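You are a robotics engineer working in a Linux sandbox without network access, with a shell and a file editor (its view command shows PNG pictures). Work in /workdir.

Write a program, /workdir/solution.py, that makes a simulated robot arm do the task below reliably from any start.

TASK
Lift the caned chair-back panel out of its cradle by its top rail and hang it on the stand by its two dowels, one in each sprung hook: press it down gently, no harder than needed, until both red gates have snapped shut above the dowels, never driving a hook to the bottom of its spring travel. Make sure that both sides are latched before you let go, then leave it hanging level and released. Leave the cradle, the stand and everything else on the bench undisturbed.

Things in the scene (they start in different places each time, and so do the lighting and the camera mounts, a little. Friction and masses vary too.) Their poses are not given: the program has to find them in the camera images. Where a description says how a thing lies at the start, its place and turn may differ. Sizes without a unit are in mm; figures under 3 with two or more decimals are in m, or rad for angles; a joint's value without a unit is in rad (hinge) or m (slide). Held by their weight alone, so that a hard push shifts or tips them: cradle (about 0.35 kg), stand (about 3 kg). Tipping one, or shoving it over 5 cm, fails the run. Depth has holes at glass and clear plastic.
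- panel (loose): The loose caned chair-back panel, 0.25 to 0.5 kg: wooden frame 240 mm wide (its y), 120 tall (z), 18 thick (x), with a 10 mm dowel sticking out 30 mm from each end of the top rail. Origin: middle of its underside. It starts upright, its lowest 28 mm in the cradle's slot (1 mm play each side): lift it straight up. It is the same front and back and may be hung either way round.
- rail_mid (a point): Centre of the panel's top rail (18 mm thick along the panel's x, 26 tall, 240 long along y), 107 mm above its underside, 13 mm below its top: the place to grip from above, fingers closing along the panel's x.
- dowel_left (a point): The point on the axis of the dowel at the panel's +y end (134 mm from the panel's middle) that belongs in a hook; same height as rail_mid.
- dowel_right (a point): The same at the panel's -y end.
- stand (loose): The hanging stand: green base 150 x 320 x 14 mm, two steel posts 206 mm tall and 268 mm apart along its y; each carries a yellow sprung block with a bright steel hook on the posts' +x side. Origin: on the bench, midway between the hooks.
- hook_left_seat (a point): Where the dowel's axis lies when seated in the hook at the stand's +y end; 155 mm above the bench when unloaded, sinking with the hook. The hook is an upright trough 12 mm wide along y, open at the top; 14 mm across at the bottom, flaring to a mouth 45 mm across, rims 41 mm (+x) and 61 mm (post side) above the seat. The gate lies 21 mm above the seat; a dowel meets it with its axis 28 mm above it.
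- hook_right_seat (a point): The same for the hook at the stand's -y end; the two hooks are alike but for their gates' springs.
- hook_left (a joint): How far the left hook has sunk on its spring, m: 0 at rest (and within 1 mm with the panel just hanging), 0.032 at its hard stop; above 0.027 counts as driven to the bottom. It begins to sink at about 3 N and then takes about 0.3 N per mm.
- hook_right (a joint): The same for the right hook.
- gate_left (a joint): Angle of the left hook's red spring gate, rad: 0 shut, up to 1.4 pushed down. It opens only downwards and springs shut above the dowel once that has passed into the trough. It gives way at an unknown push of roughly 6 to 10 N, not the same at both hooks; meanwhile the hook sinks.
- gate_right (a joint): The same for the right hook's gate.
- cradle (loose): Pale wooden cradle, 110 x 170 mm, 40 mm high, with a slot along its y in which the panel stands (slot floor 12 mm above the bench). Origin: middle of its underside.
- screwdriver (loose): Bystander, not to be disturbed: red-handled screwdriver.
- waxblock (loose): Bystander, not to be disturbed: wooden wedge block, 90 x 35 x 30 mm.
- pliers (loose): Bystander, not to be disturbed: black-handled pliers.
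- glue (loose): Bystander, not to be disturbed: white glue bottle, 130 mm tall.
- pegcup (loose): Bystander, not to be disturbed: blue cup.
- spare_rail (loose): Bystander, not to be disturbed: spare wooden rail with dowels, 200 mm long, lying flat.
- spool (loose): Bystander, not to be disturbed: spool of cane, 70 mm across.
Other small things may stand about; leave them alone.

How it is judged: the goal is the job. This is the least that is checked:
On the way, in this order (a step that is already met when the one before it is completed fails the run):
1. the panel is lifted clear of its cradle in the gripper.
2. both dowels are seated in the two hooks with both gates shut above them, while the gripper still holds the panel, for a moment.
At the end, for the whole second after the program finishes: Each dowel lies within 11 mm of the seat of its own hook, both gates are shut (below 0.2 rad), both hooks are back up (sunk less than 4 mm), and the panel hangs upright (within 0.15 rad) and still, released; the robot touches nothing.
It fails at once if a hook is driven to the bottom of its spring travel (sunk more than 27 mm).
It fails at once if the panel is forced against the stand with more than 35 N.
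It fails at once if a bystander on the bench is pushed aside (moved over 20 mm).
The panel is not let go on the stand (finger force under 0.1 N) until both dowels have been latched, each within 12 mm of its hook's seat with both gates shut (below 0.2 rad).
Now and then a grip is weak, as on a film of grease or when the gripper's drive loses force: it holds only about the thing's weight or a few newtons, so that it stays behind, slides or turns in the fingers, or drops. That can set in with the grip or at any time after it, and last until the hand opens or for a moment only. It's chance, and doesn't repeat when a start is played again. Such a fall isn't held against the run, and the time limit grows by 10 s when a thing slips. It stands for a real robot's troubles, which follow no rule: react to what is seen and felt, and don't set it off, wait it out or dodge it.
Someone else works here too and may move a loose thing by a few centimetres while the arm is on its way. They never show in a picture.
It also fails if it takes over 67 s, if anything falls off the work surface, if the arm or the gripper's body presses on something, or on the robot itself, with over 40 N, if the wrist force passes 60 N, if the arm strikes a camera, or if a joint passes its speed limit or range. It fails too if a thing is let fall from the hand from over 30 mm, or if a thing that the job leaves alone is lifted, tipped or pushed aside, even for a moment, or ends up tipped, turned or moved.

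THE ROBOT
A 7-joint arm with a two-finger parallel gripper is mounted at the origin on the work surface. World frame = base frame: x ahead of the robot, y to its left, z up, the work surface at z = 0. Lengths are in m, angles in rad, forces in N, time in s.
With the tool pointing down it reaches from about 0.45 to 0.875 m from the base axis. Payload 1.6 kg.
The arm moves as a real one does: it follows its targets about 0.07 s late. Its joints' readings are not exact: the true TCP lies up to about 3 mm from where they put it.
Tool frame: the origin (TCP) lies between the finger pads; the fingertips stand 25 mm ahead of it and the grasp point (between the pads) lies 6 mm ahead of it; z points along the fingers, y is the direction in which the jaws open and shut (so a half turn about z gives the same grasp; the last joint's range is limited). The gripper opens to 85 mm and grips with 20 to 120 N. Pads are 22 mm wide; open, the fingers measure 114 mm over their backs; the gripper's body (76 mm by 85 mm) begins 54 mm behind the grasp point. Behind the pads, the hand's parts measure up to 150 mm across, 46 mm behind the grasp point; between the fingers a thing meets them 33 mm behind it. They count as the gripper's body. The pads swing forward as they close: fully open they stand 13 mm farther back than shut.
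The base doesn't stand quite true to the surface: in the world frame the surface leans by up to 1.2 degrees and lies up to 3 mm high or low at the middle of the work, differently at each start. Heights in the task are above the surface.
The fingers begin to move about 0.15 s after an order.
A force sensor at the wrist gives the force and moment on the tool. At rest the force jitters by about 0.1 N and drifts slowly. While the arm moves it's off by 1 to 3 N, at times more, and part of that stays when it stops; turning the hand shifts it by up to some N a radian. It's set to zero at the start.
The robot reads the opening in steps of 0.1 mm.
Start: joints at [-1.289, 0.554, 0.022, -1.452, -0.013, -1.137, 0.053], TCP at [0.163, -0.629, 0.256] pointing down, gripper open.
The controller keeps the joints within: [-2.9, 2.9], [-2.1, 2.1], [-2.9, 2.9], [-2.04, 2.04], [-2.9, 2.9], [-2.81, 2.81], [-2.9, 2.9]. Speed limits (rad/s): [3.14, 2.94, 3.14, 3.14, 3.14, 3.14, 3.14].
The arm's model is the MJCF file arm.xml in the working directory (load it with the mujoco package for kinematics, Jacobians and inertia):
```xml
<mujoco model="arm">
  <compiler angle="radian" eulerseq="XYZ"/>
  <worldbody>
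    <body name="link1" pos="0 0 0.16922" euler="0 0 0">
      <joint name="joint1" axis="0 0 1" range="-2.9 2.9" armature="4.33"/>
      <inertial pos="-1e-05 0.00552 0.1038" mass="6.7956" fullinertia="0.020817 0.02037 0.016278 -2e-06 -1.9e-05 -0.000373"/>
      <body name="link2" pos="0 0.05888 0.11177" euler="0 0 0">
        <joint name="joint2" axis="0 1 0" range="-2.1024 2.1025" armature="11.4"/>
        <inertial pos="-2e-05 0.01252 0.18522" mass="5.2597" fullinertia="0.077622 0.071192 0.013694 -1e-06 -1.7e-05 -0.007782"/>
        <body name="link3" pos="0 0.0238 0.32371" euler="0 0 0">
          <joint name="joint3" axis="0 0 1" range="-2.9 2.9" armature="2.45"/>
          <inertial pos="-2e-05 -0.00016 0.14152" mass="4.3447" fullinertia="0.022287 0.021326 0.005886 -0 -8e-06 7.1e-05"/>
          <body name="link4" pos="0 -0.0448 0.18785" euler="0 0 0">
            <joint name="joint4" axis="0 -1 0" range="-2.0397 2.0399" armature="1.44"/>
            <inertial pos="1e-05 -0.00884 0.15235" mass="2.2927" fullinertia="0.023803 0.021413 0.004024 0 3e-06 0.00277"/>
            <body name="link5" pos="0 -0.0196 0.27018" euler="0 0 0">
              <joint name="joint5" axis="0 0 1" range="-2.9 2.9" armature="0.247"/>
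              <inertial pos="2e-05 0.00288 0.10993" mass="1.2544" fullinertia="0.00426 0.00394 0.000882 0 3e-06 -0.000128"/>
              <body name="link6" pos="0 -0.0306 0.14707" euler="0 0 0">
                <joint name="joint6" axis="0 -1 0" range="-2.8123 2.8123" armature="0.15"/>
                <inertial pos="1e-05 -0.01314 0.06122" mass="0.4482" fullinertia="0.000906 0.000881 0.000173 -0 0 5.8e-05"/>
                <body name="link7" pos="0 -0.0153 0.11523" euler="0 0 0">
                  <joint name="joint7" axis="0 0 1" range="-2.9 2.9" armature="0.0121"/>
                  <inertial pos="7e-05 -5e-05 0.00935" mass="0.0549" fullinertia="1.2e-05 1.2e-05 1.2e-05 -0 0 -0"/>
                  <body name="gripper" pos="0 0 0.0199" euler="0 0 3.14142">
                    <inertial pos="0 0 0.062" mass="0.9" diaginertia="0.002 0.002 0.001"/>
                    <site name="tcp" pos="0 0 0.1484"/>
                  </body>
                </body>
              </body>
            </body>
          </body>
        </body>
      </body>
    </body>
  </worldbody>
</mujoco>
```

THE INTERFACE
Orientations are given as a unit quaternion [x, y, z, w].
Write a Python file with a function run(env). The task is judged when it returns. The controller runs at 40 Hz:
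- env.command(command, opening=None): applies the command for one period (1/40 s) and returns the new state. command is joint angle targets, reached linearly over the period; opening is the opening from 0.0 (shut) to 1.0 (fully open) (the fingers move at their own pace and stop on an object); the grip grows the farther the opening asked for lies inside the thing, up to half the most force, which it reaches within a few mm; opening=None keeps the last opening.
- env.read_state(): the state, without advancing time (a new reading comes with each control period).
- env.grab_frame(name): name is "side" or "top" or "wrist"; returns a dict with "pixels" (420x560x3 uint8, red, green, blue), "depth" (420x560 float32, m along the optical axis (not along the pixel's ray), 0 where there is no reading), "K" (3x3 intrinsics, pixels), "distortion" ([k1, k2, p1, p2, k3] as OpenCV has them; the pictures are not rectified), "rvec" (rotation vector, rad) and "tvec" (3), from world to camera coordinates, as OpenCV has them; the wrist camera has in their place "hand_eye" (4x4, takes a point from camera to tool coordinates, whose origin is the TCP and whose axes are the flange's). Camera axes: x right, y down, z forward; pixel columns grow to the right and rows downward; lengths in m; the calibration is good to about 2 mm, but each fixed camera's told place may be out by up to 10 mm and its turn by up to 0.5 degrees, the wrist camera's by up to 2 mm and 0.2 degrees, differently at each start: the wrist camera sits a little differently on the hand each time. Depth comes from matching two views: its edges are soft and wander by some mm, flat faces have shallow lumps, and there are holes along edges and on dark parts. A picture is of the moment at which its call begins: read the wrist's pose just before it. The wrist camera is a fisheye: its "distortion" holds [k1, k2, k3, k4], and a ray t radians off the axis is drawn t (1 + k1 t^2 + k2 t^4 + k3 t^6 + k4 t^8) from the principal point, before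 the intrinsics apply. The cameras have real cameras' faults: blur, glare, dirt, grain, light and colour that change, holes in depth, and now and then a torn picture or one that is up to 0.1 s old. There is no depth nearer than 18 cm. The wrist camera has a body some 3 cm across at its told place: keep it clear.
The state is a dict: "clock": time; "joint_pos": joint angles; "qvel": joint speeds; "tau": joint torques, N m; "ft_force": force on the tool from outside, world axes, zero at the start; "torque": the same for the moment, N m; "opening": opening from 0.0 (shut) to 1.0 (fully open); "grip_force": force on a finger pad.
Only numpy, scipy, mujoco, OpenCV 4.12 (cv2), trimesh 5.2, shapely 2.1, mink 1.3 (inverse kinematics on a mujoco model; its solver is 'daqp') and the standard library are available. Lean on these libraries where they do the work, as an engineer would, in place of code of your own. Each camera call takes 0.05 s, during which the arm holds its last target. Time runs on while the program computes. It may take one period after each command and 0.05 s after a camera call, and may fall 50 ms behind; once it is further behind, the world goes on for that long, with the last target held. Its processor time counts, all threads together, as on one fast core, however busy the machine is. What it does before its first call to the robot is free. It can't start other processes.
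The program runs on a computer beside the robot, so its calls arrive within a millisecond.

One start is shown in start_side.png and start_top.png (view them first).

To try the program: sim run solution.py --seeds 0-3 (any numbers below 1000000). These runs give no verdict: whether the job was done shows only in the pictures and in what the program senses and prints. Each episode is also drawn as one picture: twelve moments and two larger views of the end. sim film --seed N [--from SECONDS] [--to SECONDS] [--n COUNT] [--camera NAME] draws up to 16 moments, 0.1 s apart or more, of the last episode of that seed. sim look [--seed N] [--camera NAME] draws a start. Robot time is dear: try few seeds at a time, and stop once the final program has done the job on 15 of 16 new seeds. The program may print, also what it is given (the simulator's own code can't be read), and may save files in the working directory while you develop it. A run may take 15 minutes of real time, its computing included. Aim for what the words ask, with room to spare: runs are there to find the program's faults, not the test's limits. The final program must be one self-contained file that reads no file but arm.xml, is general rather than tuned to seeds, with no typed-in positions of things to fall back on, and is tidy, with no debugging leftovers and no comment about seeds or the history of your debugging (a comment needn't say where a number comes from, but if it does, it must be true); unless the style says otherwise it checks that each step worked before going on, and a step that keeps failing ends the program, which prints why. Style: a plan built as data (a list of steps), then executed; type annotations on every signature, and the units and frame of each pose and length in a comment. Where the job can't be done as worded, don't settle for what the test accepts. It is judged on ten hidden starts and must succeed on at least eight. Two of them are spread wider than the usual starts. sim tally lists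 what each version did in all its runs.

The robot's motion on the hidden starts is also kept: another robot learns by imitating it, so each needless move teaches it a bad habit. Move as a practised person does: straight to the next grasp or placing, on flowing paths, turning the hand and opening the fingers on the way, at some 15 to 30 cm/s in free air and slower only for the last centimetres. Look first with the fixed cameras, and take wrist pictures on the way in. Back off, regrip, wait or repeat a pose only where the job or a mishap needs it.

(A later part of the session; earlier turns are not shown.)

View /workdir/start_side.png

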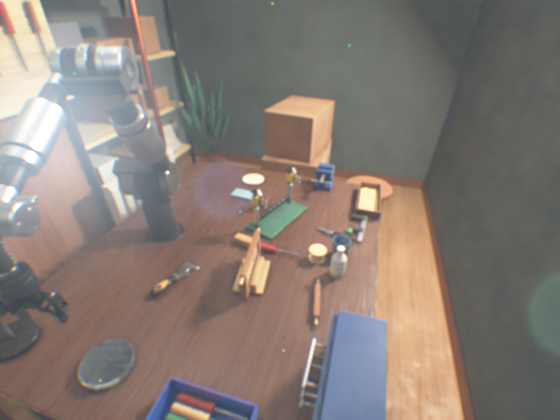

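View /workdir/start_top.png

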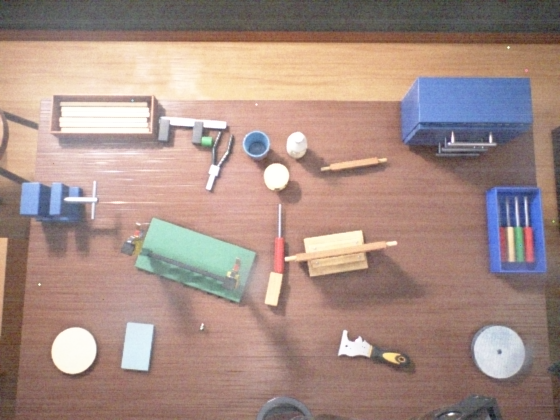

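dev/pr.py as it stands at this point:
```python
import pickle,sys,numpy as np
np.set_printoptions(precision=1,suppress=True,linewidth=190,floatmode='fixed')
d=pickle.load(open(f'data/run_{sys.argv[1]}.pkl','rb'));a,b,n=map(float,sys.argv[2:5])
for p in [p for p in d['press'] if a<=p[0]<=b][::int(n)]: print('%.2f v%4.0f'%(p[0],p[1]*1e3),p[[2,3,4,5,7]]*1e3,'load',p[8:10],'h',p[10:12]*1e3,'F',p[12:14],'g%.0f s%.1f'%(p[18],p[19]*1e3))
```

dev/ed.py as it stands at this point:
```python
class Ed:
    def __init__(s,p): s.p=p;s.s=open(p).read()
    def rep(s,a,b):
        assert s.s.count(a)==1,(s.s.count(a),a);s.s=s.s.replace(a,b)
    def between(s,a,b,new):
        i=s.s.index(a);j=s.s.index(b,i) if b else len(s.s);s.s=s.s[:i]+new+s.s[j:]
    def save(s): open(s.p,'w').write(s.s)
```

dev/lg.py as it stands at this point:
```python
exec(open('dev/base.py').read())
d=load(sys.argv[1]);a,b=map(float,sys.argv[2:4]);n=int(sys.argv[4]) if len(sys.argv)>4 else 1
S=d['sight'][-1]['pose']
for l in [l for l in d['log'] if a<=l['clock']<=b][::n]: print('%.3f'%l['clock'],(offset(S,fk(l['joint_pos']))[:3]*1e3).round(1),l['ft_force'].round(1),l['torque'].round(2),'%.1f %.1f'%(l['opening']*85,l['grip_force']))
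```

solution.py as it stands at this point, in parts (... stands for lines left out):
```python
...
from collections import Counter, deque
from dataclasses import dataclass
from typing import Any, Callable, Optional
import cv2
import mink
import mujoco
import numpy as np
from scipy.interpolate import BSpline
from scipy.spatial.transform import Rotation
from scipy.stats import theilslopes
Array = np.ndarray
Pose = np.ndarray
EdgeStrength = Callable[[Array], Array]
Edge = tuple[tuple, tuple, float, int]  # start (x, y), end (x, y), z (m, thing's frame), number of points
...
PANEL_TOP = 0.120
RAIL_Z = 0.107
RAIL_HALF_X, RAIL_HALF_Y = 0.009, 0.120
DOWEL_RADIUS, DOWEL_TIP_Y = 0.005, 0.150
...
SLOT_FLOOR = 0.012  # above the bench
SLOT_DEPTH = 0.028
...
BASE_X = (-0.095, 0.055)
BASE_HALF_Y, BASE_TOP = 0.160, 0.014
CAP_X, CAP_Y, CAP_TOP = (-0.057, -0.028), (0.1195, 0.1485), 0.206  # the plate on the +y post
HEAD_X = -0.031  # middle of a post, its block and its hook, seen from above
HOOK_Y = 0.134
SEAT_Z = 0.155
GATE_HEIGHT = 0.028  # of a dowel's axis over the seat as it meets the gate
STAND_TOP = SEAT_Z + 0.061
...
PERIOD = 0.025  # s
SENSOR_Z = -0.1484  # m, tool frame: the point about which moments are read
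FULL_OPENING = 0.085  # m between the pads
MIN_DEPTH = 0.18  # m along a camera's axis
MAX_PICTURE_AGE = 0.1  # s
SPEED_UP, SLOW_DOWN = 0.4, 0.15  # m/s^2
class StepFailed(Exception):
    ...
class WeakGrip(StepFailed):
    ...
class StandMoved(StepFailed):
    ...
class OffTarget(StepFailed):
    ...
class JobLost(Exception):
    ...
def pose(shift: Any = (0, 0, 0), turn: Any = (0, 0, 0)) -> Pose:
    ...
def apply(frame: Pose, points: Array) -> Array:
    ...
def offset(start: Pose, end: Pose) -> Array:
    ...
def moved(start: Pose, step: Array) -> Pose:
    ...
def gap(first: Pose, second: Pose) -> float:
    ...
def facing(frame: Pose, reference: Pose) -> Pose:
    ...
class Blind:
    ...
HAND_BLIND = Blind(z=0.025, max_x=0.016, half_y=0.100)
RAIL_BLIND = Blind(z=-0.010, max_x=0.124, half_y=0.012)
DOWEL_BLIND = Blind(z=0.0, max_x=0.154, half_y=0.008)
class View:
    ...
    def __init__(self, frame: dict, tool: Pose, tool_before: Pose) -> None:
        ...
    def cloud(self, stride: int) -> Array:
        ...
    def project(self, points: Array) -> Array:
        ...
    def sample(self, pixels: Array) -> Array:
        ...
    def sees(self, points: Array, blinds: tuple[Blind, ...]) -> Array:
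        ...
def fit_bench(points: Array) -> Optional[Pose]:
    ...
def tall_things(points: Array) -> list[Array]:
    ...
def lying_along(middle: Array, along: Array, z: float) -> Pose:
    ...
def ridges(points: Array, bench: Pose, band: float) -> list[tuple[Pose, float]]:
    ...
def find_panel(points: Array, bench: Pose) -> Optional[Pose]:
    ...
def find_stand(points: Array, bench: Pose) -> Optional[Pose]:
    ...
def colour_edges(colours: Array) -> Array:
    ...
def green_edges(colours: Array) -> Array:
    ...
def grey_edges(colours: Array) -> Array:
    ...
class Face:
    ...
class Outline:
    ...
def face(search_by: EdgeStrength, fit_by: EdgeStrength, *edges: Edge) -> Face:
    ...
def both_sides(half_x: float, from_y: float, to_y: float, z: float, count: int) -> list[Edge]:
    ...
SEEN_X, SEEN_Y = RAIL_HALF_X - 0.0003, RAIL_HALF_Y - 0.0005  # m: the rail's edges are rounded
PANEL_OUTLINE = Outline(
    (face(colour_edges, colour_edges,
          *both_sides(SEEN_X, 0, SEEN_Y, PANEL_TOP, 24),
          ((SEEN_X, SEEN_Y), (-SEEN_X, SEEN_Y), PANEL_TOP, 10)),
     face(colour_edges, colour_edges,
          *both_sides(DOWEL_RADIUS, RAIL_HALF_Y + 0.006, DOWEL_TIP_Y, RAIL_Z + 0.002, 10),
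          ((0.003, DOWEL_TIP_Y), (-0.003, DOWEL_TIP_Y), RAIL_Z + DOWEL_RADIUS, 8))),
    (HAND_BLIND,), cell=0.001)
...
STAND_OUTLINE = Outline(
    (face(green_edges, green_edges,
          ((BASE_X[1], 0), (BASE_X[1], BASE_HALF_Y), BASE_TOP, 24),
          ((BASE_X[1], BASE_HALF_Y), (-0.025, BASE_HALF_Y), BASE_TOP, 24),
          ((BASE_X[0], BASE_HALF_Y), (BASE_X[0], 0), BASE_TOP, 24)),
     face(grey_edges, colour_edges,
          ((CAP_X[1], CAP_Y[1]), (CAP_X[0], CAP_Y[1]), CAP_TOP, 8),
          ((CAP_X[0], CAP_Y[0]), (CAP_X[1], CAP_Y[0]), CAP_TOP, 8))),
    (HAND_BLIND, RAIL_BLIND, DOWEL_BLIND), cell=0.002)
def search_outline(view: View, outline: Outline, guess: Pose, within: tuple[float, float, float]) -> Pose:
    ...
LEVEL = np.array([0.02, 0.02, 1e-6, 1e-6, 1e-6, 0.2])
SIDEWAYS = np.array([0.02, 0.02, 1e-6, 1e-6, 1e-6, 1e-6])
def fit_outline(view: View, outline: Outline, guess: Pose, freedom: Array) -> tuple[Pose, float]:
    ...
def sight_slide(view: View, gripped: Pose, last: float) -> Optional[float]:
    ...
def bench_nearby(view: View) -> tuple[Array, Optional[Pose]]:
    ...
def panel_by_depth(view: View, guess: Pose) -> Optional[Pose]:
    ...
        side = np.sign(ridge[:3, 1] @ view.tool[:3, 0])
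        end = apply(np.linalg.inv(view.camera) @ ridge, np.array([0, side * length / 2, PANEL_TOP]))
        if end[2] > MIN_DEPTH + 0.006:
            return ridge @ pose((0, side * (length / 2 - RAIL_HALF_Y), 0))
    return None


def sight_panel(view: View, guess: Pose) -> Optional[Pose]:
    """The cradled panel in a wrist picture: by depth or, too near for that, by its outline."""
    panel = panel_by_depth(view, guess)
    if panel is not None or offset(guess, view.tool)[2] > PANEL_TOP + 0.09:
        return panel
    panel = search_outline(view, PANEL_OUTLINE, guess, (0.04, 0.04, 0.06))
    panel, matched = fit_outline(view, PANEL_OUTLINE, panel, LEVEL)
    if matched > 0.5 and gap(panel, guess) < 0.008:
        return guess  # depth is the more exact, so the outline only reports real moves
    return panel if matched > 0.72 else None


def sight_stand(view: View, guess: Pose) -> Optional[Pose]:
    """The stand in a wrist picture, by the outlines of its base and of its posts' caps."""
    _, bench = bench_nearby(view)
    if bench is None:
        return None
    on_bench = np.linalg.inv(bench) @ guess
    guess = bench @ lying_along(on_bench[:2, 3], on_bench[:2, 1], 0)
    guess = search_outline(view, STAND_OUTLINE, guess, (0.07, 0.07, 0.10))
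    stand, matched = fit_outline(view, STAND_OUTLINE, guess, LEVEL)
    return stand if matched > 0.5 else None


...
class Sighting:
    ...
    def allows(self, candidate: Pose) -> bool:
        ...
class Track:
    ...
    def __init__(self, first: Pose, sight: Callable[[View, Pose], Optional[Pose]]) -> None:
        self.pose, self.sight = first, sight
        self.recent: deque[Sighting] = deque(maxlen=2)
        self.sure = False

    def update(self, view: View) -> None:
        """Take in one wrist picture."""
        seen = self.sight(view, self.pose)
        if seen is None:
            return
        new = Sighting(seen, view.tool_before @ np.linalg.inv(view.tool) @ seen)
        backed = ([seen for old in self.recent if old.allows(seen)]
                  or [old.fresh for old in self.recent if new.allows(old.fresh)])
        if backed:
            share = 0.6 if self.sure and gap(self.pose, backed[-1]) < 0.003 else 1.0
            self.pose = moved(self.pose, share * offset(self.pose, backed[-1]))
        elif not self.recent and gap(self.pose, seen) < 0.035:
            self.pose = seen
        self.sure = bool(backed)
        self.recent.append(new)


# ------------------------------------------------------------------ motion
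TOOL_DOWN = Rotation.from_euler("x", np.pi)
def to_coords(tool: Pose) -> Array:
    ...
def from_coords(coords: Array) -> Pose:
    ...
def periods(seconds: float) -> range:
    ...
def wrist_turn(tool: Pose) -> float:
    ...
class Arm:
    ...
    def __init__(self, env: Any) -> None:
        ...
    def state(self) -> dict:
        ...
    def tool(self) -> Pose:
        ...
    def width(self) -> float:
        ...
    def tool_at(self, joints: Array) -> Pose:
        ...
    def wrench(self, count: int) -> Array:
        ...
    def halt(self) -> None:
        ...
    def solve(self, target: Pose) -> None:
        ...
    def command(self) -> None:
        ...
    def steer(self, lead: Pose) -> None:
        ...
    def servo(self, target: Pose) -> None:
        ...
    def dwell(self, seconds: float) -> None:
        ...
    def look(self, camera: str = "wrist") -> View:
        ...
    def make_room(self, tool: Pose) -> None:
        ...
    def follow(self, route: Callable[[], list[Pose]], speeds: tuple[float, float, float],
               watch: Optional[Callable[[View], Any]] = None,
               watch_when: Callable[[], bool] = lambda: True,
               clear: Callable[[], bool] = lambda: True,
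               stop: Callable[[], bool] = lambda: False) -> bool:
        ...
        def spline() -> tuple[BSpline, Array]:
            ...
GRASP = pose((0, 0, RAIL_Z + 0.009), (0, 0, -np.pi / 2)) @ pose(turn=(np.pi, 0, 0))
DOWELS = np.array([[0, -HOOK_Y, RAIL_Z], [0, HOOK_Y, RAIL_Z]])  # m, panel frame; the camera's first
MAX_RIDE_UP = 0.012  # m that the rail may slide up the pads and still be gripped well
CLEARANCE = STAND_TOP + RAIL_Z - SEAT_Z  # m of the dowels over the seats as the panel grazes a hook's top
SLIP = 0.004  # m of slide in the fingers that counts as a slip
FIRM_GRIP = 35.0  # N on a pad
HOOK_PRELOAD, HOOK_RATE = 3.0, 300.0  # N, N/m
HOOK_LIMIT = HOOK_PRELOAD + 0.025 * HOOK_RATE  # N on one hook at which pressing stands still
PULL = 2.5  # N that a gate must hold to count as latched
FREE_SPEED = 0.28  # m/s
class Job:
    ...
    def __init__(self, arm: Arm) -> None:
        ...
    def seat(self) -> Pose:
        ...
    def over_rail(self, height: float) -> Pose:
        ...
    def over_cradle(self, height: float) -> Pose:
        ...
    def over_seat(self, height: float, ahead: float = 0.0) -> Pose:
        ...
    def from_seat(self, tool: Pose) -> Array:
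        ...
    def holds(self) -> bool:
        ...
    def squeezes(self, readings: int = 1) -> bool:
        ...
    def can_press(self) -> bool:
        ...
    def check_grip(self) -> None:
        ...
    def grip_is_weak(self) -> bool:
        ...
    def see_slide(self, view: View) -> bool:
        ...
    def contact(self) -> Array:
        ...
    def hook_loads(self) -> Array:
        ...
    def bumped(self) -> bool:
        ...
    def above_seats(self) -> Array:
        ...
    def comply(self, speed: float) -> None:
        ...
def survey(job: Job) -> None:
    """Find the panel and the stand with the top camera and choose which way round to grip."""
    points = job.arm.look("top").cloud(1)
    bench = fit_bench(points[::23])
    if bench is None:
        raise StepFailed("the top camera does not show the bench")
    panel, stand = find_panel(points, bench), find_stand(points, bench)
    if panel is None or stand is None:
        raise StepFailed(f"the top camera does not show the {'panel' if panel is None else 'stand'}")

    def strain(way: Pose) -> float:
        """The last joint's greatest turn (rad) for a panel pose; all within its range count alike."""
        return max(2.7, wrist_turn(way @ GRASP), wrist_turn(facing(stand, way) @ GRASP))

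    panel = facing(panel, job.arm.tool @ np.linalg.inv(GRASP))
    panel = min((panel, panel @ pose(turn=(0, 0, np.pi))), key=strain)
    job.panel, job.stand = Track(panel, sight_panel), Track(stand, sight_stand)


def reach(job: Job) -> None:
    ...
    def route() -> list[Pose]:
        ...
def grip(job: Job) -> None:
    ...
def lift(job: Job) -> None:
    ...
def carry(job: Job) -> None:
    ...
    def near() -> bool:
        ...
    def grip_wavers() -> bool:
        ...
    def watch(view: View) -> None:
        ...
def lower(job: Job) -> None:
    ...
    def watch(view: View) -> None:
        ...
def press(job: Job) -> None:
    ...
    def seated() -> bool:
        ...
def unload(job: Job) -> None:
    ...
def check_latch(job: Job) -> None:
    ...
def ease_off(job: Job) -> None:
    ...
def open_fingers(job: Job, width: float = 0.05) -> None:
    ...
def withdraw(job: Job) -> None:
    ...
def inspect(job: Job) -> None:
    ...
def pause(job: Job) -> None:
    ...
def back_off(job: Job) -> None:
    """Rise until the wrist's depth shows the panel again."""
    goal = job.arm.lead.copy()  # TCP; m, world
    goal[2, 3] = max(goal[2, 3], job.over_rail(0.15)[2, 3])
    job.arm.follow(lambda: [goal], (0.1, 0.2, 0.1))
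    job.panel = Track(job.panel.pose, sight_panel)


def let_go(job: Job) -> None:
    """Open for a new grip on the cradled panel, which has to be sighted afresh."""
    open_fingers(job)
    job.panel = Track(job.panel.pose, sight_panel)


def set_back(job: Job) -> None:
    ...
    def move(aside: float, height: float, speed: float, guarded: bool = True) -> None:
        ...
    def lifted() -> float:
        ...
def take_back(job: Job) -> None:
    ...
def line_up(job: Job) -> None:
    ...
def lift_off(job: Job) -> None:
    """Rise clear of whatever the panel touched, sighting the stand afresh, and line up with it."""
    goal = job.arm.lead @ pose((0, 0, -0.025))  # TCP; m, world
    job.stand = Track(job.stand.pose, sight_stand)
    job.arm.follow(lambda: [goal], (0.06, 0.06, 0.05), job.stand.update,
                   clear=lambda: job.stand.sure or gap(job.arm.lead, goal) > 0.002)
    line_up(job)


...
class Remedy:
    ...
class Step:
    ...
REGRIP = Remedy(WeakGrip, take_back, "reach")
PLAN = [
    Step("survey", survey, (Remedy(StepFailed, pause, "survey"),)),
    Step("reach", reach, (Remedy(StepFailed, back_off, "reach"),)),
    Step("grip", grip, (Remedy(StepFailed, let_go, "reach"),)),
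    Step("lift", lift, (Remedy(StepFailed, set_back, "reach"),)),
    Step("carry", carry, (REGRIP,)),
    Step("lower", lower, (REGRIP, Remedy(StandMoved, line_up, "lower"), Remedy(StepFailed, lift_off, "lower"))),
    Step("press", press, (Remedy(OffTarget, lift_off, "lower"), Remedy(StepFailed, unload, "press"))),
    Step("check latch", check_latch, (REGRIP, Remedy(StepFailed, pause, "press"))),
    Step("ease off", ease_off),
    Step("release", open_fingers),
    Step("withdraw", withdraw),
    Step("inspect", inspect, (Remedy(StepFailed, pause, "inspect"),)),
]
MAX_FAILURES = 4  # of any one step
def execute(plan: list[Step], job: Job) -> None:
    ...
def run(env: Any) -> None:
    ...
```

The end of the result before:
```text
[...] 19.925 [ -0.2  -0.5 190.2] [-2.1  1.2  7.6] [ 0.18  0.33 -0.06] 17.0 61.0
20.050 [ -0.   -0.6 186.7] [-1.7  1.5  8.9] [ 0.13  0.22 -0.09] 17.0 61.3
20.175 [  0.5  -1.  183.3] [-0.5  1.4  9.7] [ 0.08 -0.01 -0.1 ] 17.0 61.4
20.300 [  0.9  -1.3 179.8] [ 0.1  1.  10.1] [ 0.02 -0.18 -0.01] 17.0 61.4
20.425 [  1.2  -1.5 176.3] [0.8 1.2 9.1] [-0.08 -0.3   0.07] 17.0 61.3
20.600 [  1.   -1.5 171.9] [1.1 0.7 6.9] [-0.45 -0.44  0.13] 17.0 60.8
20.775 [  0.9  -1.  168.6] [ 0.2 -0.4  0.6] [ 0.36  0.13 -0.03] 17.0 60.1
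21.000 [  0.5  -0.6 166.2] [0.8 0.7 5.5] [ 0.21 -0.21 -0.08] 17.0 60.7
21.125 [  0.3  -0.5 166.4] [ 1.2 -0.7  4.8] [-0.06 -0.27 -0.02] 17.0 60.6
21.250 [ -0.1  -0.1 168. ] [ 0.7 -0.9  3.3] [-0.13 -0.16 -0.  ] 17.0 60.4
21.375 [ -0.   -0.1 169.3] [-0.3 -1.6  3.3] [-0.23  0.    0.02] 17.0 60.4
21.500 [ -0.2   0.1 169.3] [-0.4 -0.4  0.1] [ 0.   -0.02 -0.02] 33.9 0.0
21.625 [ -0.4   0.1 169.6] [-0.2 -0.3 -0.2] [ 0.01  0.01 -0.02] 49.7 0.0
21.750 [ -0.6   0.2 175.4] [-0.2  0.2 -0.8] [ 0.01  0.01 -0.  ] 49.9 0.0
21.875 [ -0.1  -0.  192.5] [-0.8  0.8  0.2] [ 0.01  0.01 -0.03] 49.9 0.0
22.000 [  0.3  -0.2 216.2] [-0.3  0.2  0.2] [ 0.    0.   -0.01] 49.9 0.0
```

```bash
cd /workdir && cat dev/base.py; cat > dev/z.py <<'EOF'
exec(open('dev/base.py').read())
import glob,os,pickle
for f in sorted(glob.glob('data/run_*.pkl'),key=os.path.getmtime):
    d=pickle.load(open(f,'rb'))
    if 'sight' not in d or not d.get('press'): continue
    S=[s for s in d['sight'] if s['kind']=='sight_stand']
    if not S: continue
    F=S[-1]['pose'];P=np.array(d['press'])
    print(f[9:-4],'end h',(P[-1,10:12]*1e3).round(1),'|',' '.join('%3.0f:%s'%(offset(F,s['tool'])[2]*1e3,'--' if s['seen'] is None else '%.1f/%.0f'%(offset(F,s['seen'])[2]*1e3,offset(F,s['seen'])[3]*1e3)) for s in S))
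EOF
python dev/z.py; python dev/pr.py 0.01548 19.4 21.2 2
```

```text
import sys,pickle,os
exec(open('solution.py').read());exec(open('dev/vis.py').read())
_c=mink.Configuration(mujoco.MjModel.from_xml_path('arm.xml'))
def fk(q): _c.update(q);return _c.get_transform_frame_to_world('tcp','site').as_matrix()
def load(t):
    d=pickle.load(open(f'data/run_{t}.pkl','rb'))
    if 'n' in d: d['frames']=sum((pickle.load(open(f'data/fr_{t}_{k}.pkl','rb')) for k in range(0,d['n'],20)),[])
    d['views']=[View(f,fk(f['state']['joint_pos']),fk(f['state']['joint_pos']-.1*f['state']['qvel'])) for f in d['frames']];return d
0.00365 end h [61393.1] | 375:-- 374:-- 370:-0.6/-0 363:-3.0/0 353:-0.7/1 348:-- 334:-0.5/1 295:-0.5/0 258:-0.4/-0 231:-- 208:-0.2/1 153:0.1/0 174:0.0/-0
0.00755 end h [-1.1 -0.9] | 369:0.1/-0 361:0.3/0 345:0.3/0 305:0.2/0 262:-0.0/-0 226:-0.1/-0
0.03023 end h [2.5 4.9] | 369:-1.3/-0 362:-1.4/-0 344:-6.5/-1 309:-0.7/-0 265:-0.4/0 226:-0.0/-0 201:0.2/0
-0.01777 end h [-0.8 -1.5] | 359:0.5/-2 356:1.2/-2 347:0.6/-1 333:0.5/0 318:0.4/-0 310:0.5/0 275:0.2/-0 236:0.1/-0 208:-0.1/0
-0.00936 end h [-1.6  1.5] | 369:-0.1/-1 363:-2.1/1 346:0.0/-0 310:-0.0/-1 266:-0.0/0 229:-0.0/-0 204:0.0/0
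0.02193 end h [-0.5 -0.6] | 364:0.3/-1 359:0.4/0 345:0.4/0 310:0.2/-1 266:0.2/-0 229:0.0/-0 204:-0.1/0
0.00086 end h [-2.2 -0.7] | 361:-0.3/-0 358:-0.4/0 346:-0.3/-1 309:-0.3/-0 266:-0.1/0 229:-0.1/0 204:0.1/-0
0.00798 end h [-1.4 -1. ] | 378:-0.2/-1 365:-0.2/-1 346:-0.3/-0 330:-0.3/-1 318:-0.3/-1 313:-0.2/-0 277:-0.1/-0 238:-0.1/0 210:0.1/-0
0.02122 end h [-1. -1.] | 372:0.3/-1 364:0.3/-1 347:0.5/-0 308:0.2/-1 264:0.2/0 247:0.1/0 235:0.0/0 228:-0.0/-0
0.02392 end h [-0.4 -1. ] | 368:0.6/1 364:0.5/1 349:0.5/1 312:0.3/0 268:0.2/-0 232:0.0/0 206:-0.1/-0
0.02671 end h [-0.5 -1.9] | 374:0.2/1 369:0.4/0 352:0.5/-0 317:0.2/-0 273:0.3/-0 254:0.2/0 236:0.1/-0 230:-0.1/0
-0.01047 end h [-0.3 -1.1] | 376:0.7/0 367:0.6/-0 350:0.5/-0 312:0.3/-0 268:0.2/-0 231:-0.0/-0 206:-0.0/0 199:-0.1/-0 209:-0.0/-0 234:0.0/-0 228:-0.0/0
-0.01919 end h [-0.2 -2.3] | 379:-1.0/0 369:-0.6/1 349:-0.7/-0 311:-0.4/0 267:-0.1/0 250:-0.0/0 234:-0.0/-0 227:0.0/-0
0.01177 end h [-0.6 -0.9] | 361:0.5/1 359:0.4/-0 349:0.3/-0 312:0.2/0 268:0.1/-0 231:-9.2/0 206:-0.0/0 199:-0.1/0 234:-0.0/-1 227:0.0/0
0.01629 end h [ 0.1 -2.4] | 370:0.4/0 365:0.3/-1 353:0.1/-0 316:0.1/-0 272:-0.0/0 234:-0.0/-0 208:-0.0/0
0.00211 end h [ 2.4 -0.9] | 364:0.6/-0 361:0.6/-1 349:0.4/0 312:0.3/-0 268:0.2/-0 231:0.0/0 206:-0.1/0
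-0.01477 end h [-5.6  3.9] | 370:0.9/-0 366:0.8/-0 353:0.7/0 315:0.4/0 271:0.1/-0 234:-8.1/0 209:-0.1/0
0.01045 end h [-19.7 -10.4] | 369:-0.1/-1 366:0.0/-0 352:0.1/-0 315:0.0/-0 271:0.0/0 234:-0.1/-0 209:0.0/0
0.01428 end h [ 0.4 -0.3] | 363:1.0/1 363:1.1/-0 353:0.9/0 316:0.8/1 272:0.3/-0 235:0.1/-1 210:-0.1/-1 374:1.0/-0 368:1.1/0 353:1.0/-0 315:0.7/0 272:0.4/-0 235:0.0/-0 210:-0.2/0
0.01548 end h [5.  3.7] | 379:6.2/-0 374:6.4/1 358:6.1/-0 321:6.1/-0 277:-0.6/-0 240:5.8/-0 215:-0.0/0
19.40 v -30 [ 0.2 -0.9 41.4 -0.9  2.4] load [0.4 0.0] h [41.5 41.3] F [0.2 0.2] g60 s0.0
19.45 v -30 [ 0.2 -0.9 39.9 -0.9  2.4] load [0.3 0.1] h [40.1 39.8] F [-0.0  0.1] g60 s0.0
19.50 v -30 [ 0.1 -0.9 38.4 -0.8  2.4] load [0.1 0.1] h [38.5 38.3] F [-0.1 -0.1] g60 s0.0
19.55 v -30 [ 0.1 -0.8 36.7 -0.6  2.4] load [0.3 0.1] h [36.8 36.7] F [-0.1  0.2] g60 s0.0
19.60 v -30 [ 0.0 -0.8 35.1 -0.5  2.4] load [ 0.4 -0.1] h [35.2 35.0] F [0.1 0.4] g60 s0.0
19.65 v -30 [ 0.0 -0.7 33.5 -0.4  2.4] load [ 0.5 -0.2] h [33.5 33.4] F [0.1 0.6] g60 s0.0
19.70 v -30 [ 0.1 -0.8 32.3 -0.3  2.5] load [4.0 3.7] h [35.6 34.4] F [-1.0  1.9] g61 s0.0
19.75 v -30 [ 0.1 -0.8 31.1 -0.3  2.5] load [4.1 4.0] h [34.9 34.2] F [-1.7  2.0] g61 s0.0
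19.80 v -30 [ 0.1 -0.8 29.7 -0.5  2.5] load [4.5 4.1] h [34.8 33.4] F [-1.4  2.2] g61 s0.0
19.85 v -30 [ 0.1 -0.8 28.3 -0.7  2.5] load [4.9 4.5] h [34.8 33.2] F [-1.3  2.1] g61 s0.0
19.90 v -30 [ 0.1 -0.8 26.9 -0.9  2.7] load [5.1 4.9] h [34.1 33.1] F [-1.2  2.0] g61 s0.0
19.95 v -30 [ 0.2 -0.8 25.5 -1.1  2.9] load [5.5 5.1] h [33.9 32.5] F [-1.3  2.1] g61 s0.0
20.00 v -30 [ 0.2 -0.8 24.1 -1.3  3.0] load [5.7 5.5] h [33.2 32.2] F [-1.2  1.9] g61 s0.0
20.05 v -30 [ 0.3 -0.9 22.7 -1.7  3.0] load [6.1 5.5] h [33.2 30.7] F [-0.7  1.8] g61 s0.0
20.10 v -30 [ 0.5 -1.1 21.4 -2.1  2.9] load [6.3 5.5] h [32.7 29.5] F [-0.3  1.7] g61 s0.0
20.15 v -30 [ 0.7 -1.2 20.0 -2.6  2.9] load [6.5 5.7] h [32.2 28.8] F [0.2 1.4] g61 s0.0
20.20 v -30 [ 1.0 -1.4 18.6 -3.1  2.9] load [6.8 5.5] h [31.8 26.5] F [0.5 1.5] g61 s0.0
20.25 v -29 [ 1.2 -1.5 17.2 -3.5  2.9] load [6.9 5.5] h [30.7 25.2] F [0.6 1.3] g61 s0.0
20.30 v -29 [ 1.3 -1.6 15.8 -3.8  3.1] load [7.0 5.7] h [29.6 24.5] F [0.7 0.9] g61 s0.0
20.35 v -27 [ 1.4 -1.7 14.4 -4.1  3.4] load [7.0 5.6] h [28.4 22.5] F [1.3 0.8] g61 s0.0
20.40 v -28 [ 1.5 -1.8 13.0 -4.3  3.5] load [7.1 5.4] h [27.3 20.5] F [1.4 0.7] g61 s0.0
20.45 v -27 [ 1.6 -1.9 11.7 -4.5  3.6] load [7.0 4.5] h [25.6 16.0] F [1.5 0.8] g61 s0.0
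20.55 v -29 [ 1.4 -1.9  8.8 -4.4  3.8] load [6.8 1.6] h [22.2  8.2] F [1.5 0.2] g61 s0.0
20.60 v -29 [ 1.4 -1.9  7.9 -4.2  3.9] load [7.0 1.8] h [21.9  7.4] F [1.5 0.2] g61 s0.0
20.70 v -30 [ 1.4 -1.8  6.3 -3.9  4.2] load [6.0 3.2] h [16.7  6.5] F [ 1.2 -0.6] g61 s0.0
20.75 v -18 [ 1.5 -1.7  5.4 -3.6  4.3] load [3.8 3.1] h [8.6 5.1] F [ 1.6 -0.8] g60 s0.0
20.85 v -18 [ 0.8 -0.9  2.9 -1.2  3.4] load [2.1 3.6] h [3.1 4.8] F [ 0.7 -0.0] g61 s0.0
20.90 v   0 [ 0.8 -0.9  2.4 -1.1  3.4] load [4.1 4.2] h [6.1 6.1] F [1.3 0.4] g61 s0.0
21.00 v  15 [ 0.8 -0.9  2.2 -1.0  3.4] load [3.9 4.2] h [5.3 6.1] F [1.4 0.4] g61 s0.0
21.05 v  15 [ 0.8 -0.9  2.2 -1.0  3.4] load [3.9 4.1] h [5.4 5.7] F [1.3 0.5] g61 s0.0
21.10 v  15 [ 0.7 -0.9  2.3 -0.9  3.4] load [4.0 4.0] h [5.5 5.4] F [ 1.4 -0.4] g61 s0.0
21.15 v  15 [ 0.5 -0.7  2.5 -0.3  3.4] load [3.9 3.6] h [5.4 4.4] F [ 1.2 -0.9] g61 s0.0
21.20 v  15 [ 0.3 -0.5  3.2  0.5  3.3] load [3.7 3.2] h [5.4 3.7] F [ 0.9 -0.7] g61 s0.0
```

```bash
cd /workdir && cat > dev/e3.py <<'EOF'
import sys; sys.path.insert(0,'dev')
from ed import Ed
e=Ed('solution.py')
e.rep('''        self.recent: deque[Sighting] = deque(maxlen=2)
        self.sure = False

    def update(self, view: View) -> None:
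        """Take in one wrist picture."""
''','''        self.recent: deque[Sighting] = deque(maxlen=2)
        self.heights: list[float] = []  # m, world z of every sighting
        self.sure = False

    def doubt(self) -> None:
        """Call for new sightings, as the thing may have moved."""
        self.recent.clear()
        self.sure = False

    def update(self, view: View) -> None:
        """Take in one wrist picture. A thing keeps its height when it is moved, so that is the median of all."""
''')
e.rep('''        self.sure = bool(backed)
        self.recent.append(new)
''','''        self.sure = bool(backed)
        self.recent.append(new)
        self.heights.append(seen[2, 3])
        self.pose = pose((0, 0, np.median(self.heights) - self.pose[2, 3])) @ self.pose
''')
assert e.s.count("job.panel = Track(job.panel.pose, sight_panel)")==2
e.s=e.s.replace("job.panel = Track(job.panel.pose, sight_panel)","job.panel.doubt()")
e.rep("job.stand = Track(job.stand.pose, sight_stand)","job.stand.doubt()")
e.save()
EOF
python dev/e3.py; awk 'length>120' solution.py
cat > dev/z2.py <<'EOF'
exec(open('dev/base.py').read())
import glob
from types import SimpleNamespace as N
for f in sorted(glob.glob('data/run_*.pkl'),key=os.path.getmtime):
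    d=pickle.load(open(f,'rb'))
    if 'sight' not in d or not d.get('press'): continue
    out=[]
    for kind in('sight_panel','sight_stand'):
        S=[s for s in d['sight'] if s['kind']==kind][:9]
        if not S: continue
        t=Track(S[0]['guess'],lambda v,g:v.seen);z=[]
        for s in S:
            seen=s['seen']
            if seen is not None and np.allclose(seen,s['guess']): seen=t.pose
            t.update(N(seen=seen,tool=s['tool'],tool_before=s['tool']));z.append(t.pose[2,3])
        F=S[-1]['pose'][2,3]
        out.append(' '.join('%s>%.1f'%('--' if s['seen'] is None else '%.1f'%((s['seen'][2,3]-F)*1e3),(a-F)*1e3) for s,a in zip(S,z)) if kind=='sight_panel' else 'stand dz %.1f'%((z[-1]-F)*1e3))
    print(f[9:-4],' | '.join(out[::-1]))
EOF
python dev/z2.py
```

```text
0.00365 stand dz -0.1 | -0.1>-0.1 -0.2>-0.1 -0.1>-0.1 0.0>-0.1 0.0>-0.1
0.00755 stand dz 0.2 | 0.0>0.0 0.0>0.0 -->0.0 0.0>0.0 0.0>0.0
0.03023 stand dz -0.7 | -0.1>-0.1 0.0>-0.1 -5.6>-0.1 0.0>-0.1 0.0>-0.1
-0.01777 stand dz 0.4 | 0.3>0.3 0.1>0.2 -0.1>0.1 -0.0>0.1 0.0>0.1
-0.00936 stand dz -0.0 | 0.0>0.0 0.0>0.0 0.0>0.0 0.0>0.0 0.0>0.0
0.02193 stand dz 0.2 | -0.0>-0.0 0.1>0.0 -0.1>-0.0 0.0>-0.0 0.0>-0.0
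0.00086 stand dz -0.3 | -2.2>-2.2 0.0>-1.1 -->-1.1 0.0>-1.1 0.0>-1.1
0.00798 stand dz -0.2 | -0.2>-0.2 -0.1>-0.2 0.1>-0.1 0.0>-0.1 0.0>-0.1
0.02122 stand dz -0.0 | 0.0>0.0 0.1>0.0 -0.1>0.0 0.0>0.0 0.0>0.0
0.02392 stand dz 0.3 | 0.1>0.1 0.0>0.0 0.0>0.0 0.0>0.0 0.0>0.0
0.02671 stand dz 0.1 | 0.2>0.2 0.1>0.2 -0.1>0.1 0.0>0.1 0.0>0.1
-0.01047 stand dz 0.1 | 0.1>0.1 0.0>0.1 -0.0>0.0 -0.0>0.0 -0.0>0.0
-0.01919 stand dz -0.1 | 0.0>0.0 0.0>0.0 -5.9>0.0 0.0>0.0 -->0.0
0.01177 stand dz 0.8 | 0.1>0.1 0.0>0.1 -0.0>0.0 0.0>0.0 0.0>0.0
0.01629 stand dz 0.1 | -0.1>-0.1 0.0>-0.0 0.0>0.0 0.0>0.0 0.0>0.0
0.00211 stand dz 0.3 | 0.0>0.0 0.0>0.0 -0.0>0.0 0.0>0.0 0.0>0.0 0.0>0.0 0.0>0.0 0.0>0.0
-0.01477 stand dz 0.4 | 0.3>0.3 0.1>0.2 -0.1>0.1 0.0>0.1 0.0>0.1 0.0>0.1 0.0>0.1
0.01045 stand dz 0.0 | 0.1>0.1 -0.0>0.0 0.0>0.0 -0.0>0.0 -0.0>0.0
0.01428 stand dz 0.0 | 0.5>0.5 0.2>0.4 -0.1>0.2 0.0>0.2 0.0>0.2 0.0>0.2 0.0>0.2
0.01548 stand dz 6.2 | 0.2>0.2 0.1>0.2 -0.1>0.1 0.0>0.1 0.0>0.1 0.0>0.1 0.0>0.1 0.0>0.1 0.0>0.1
```

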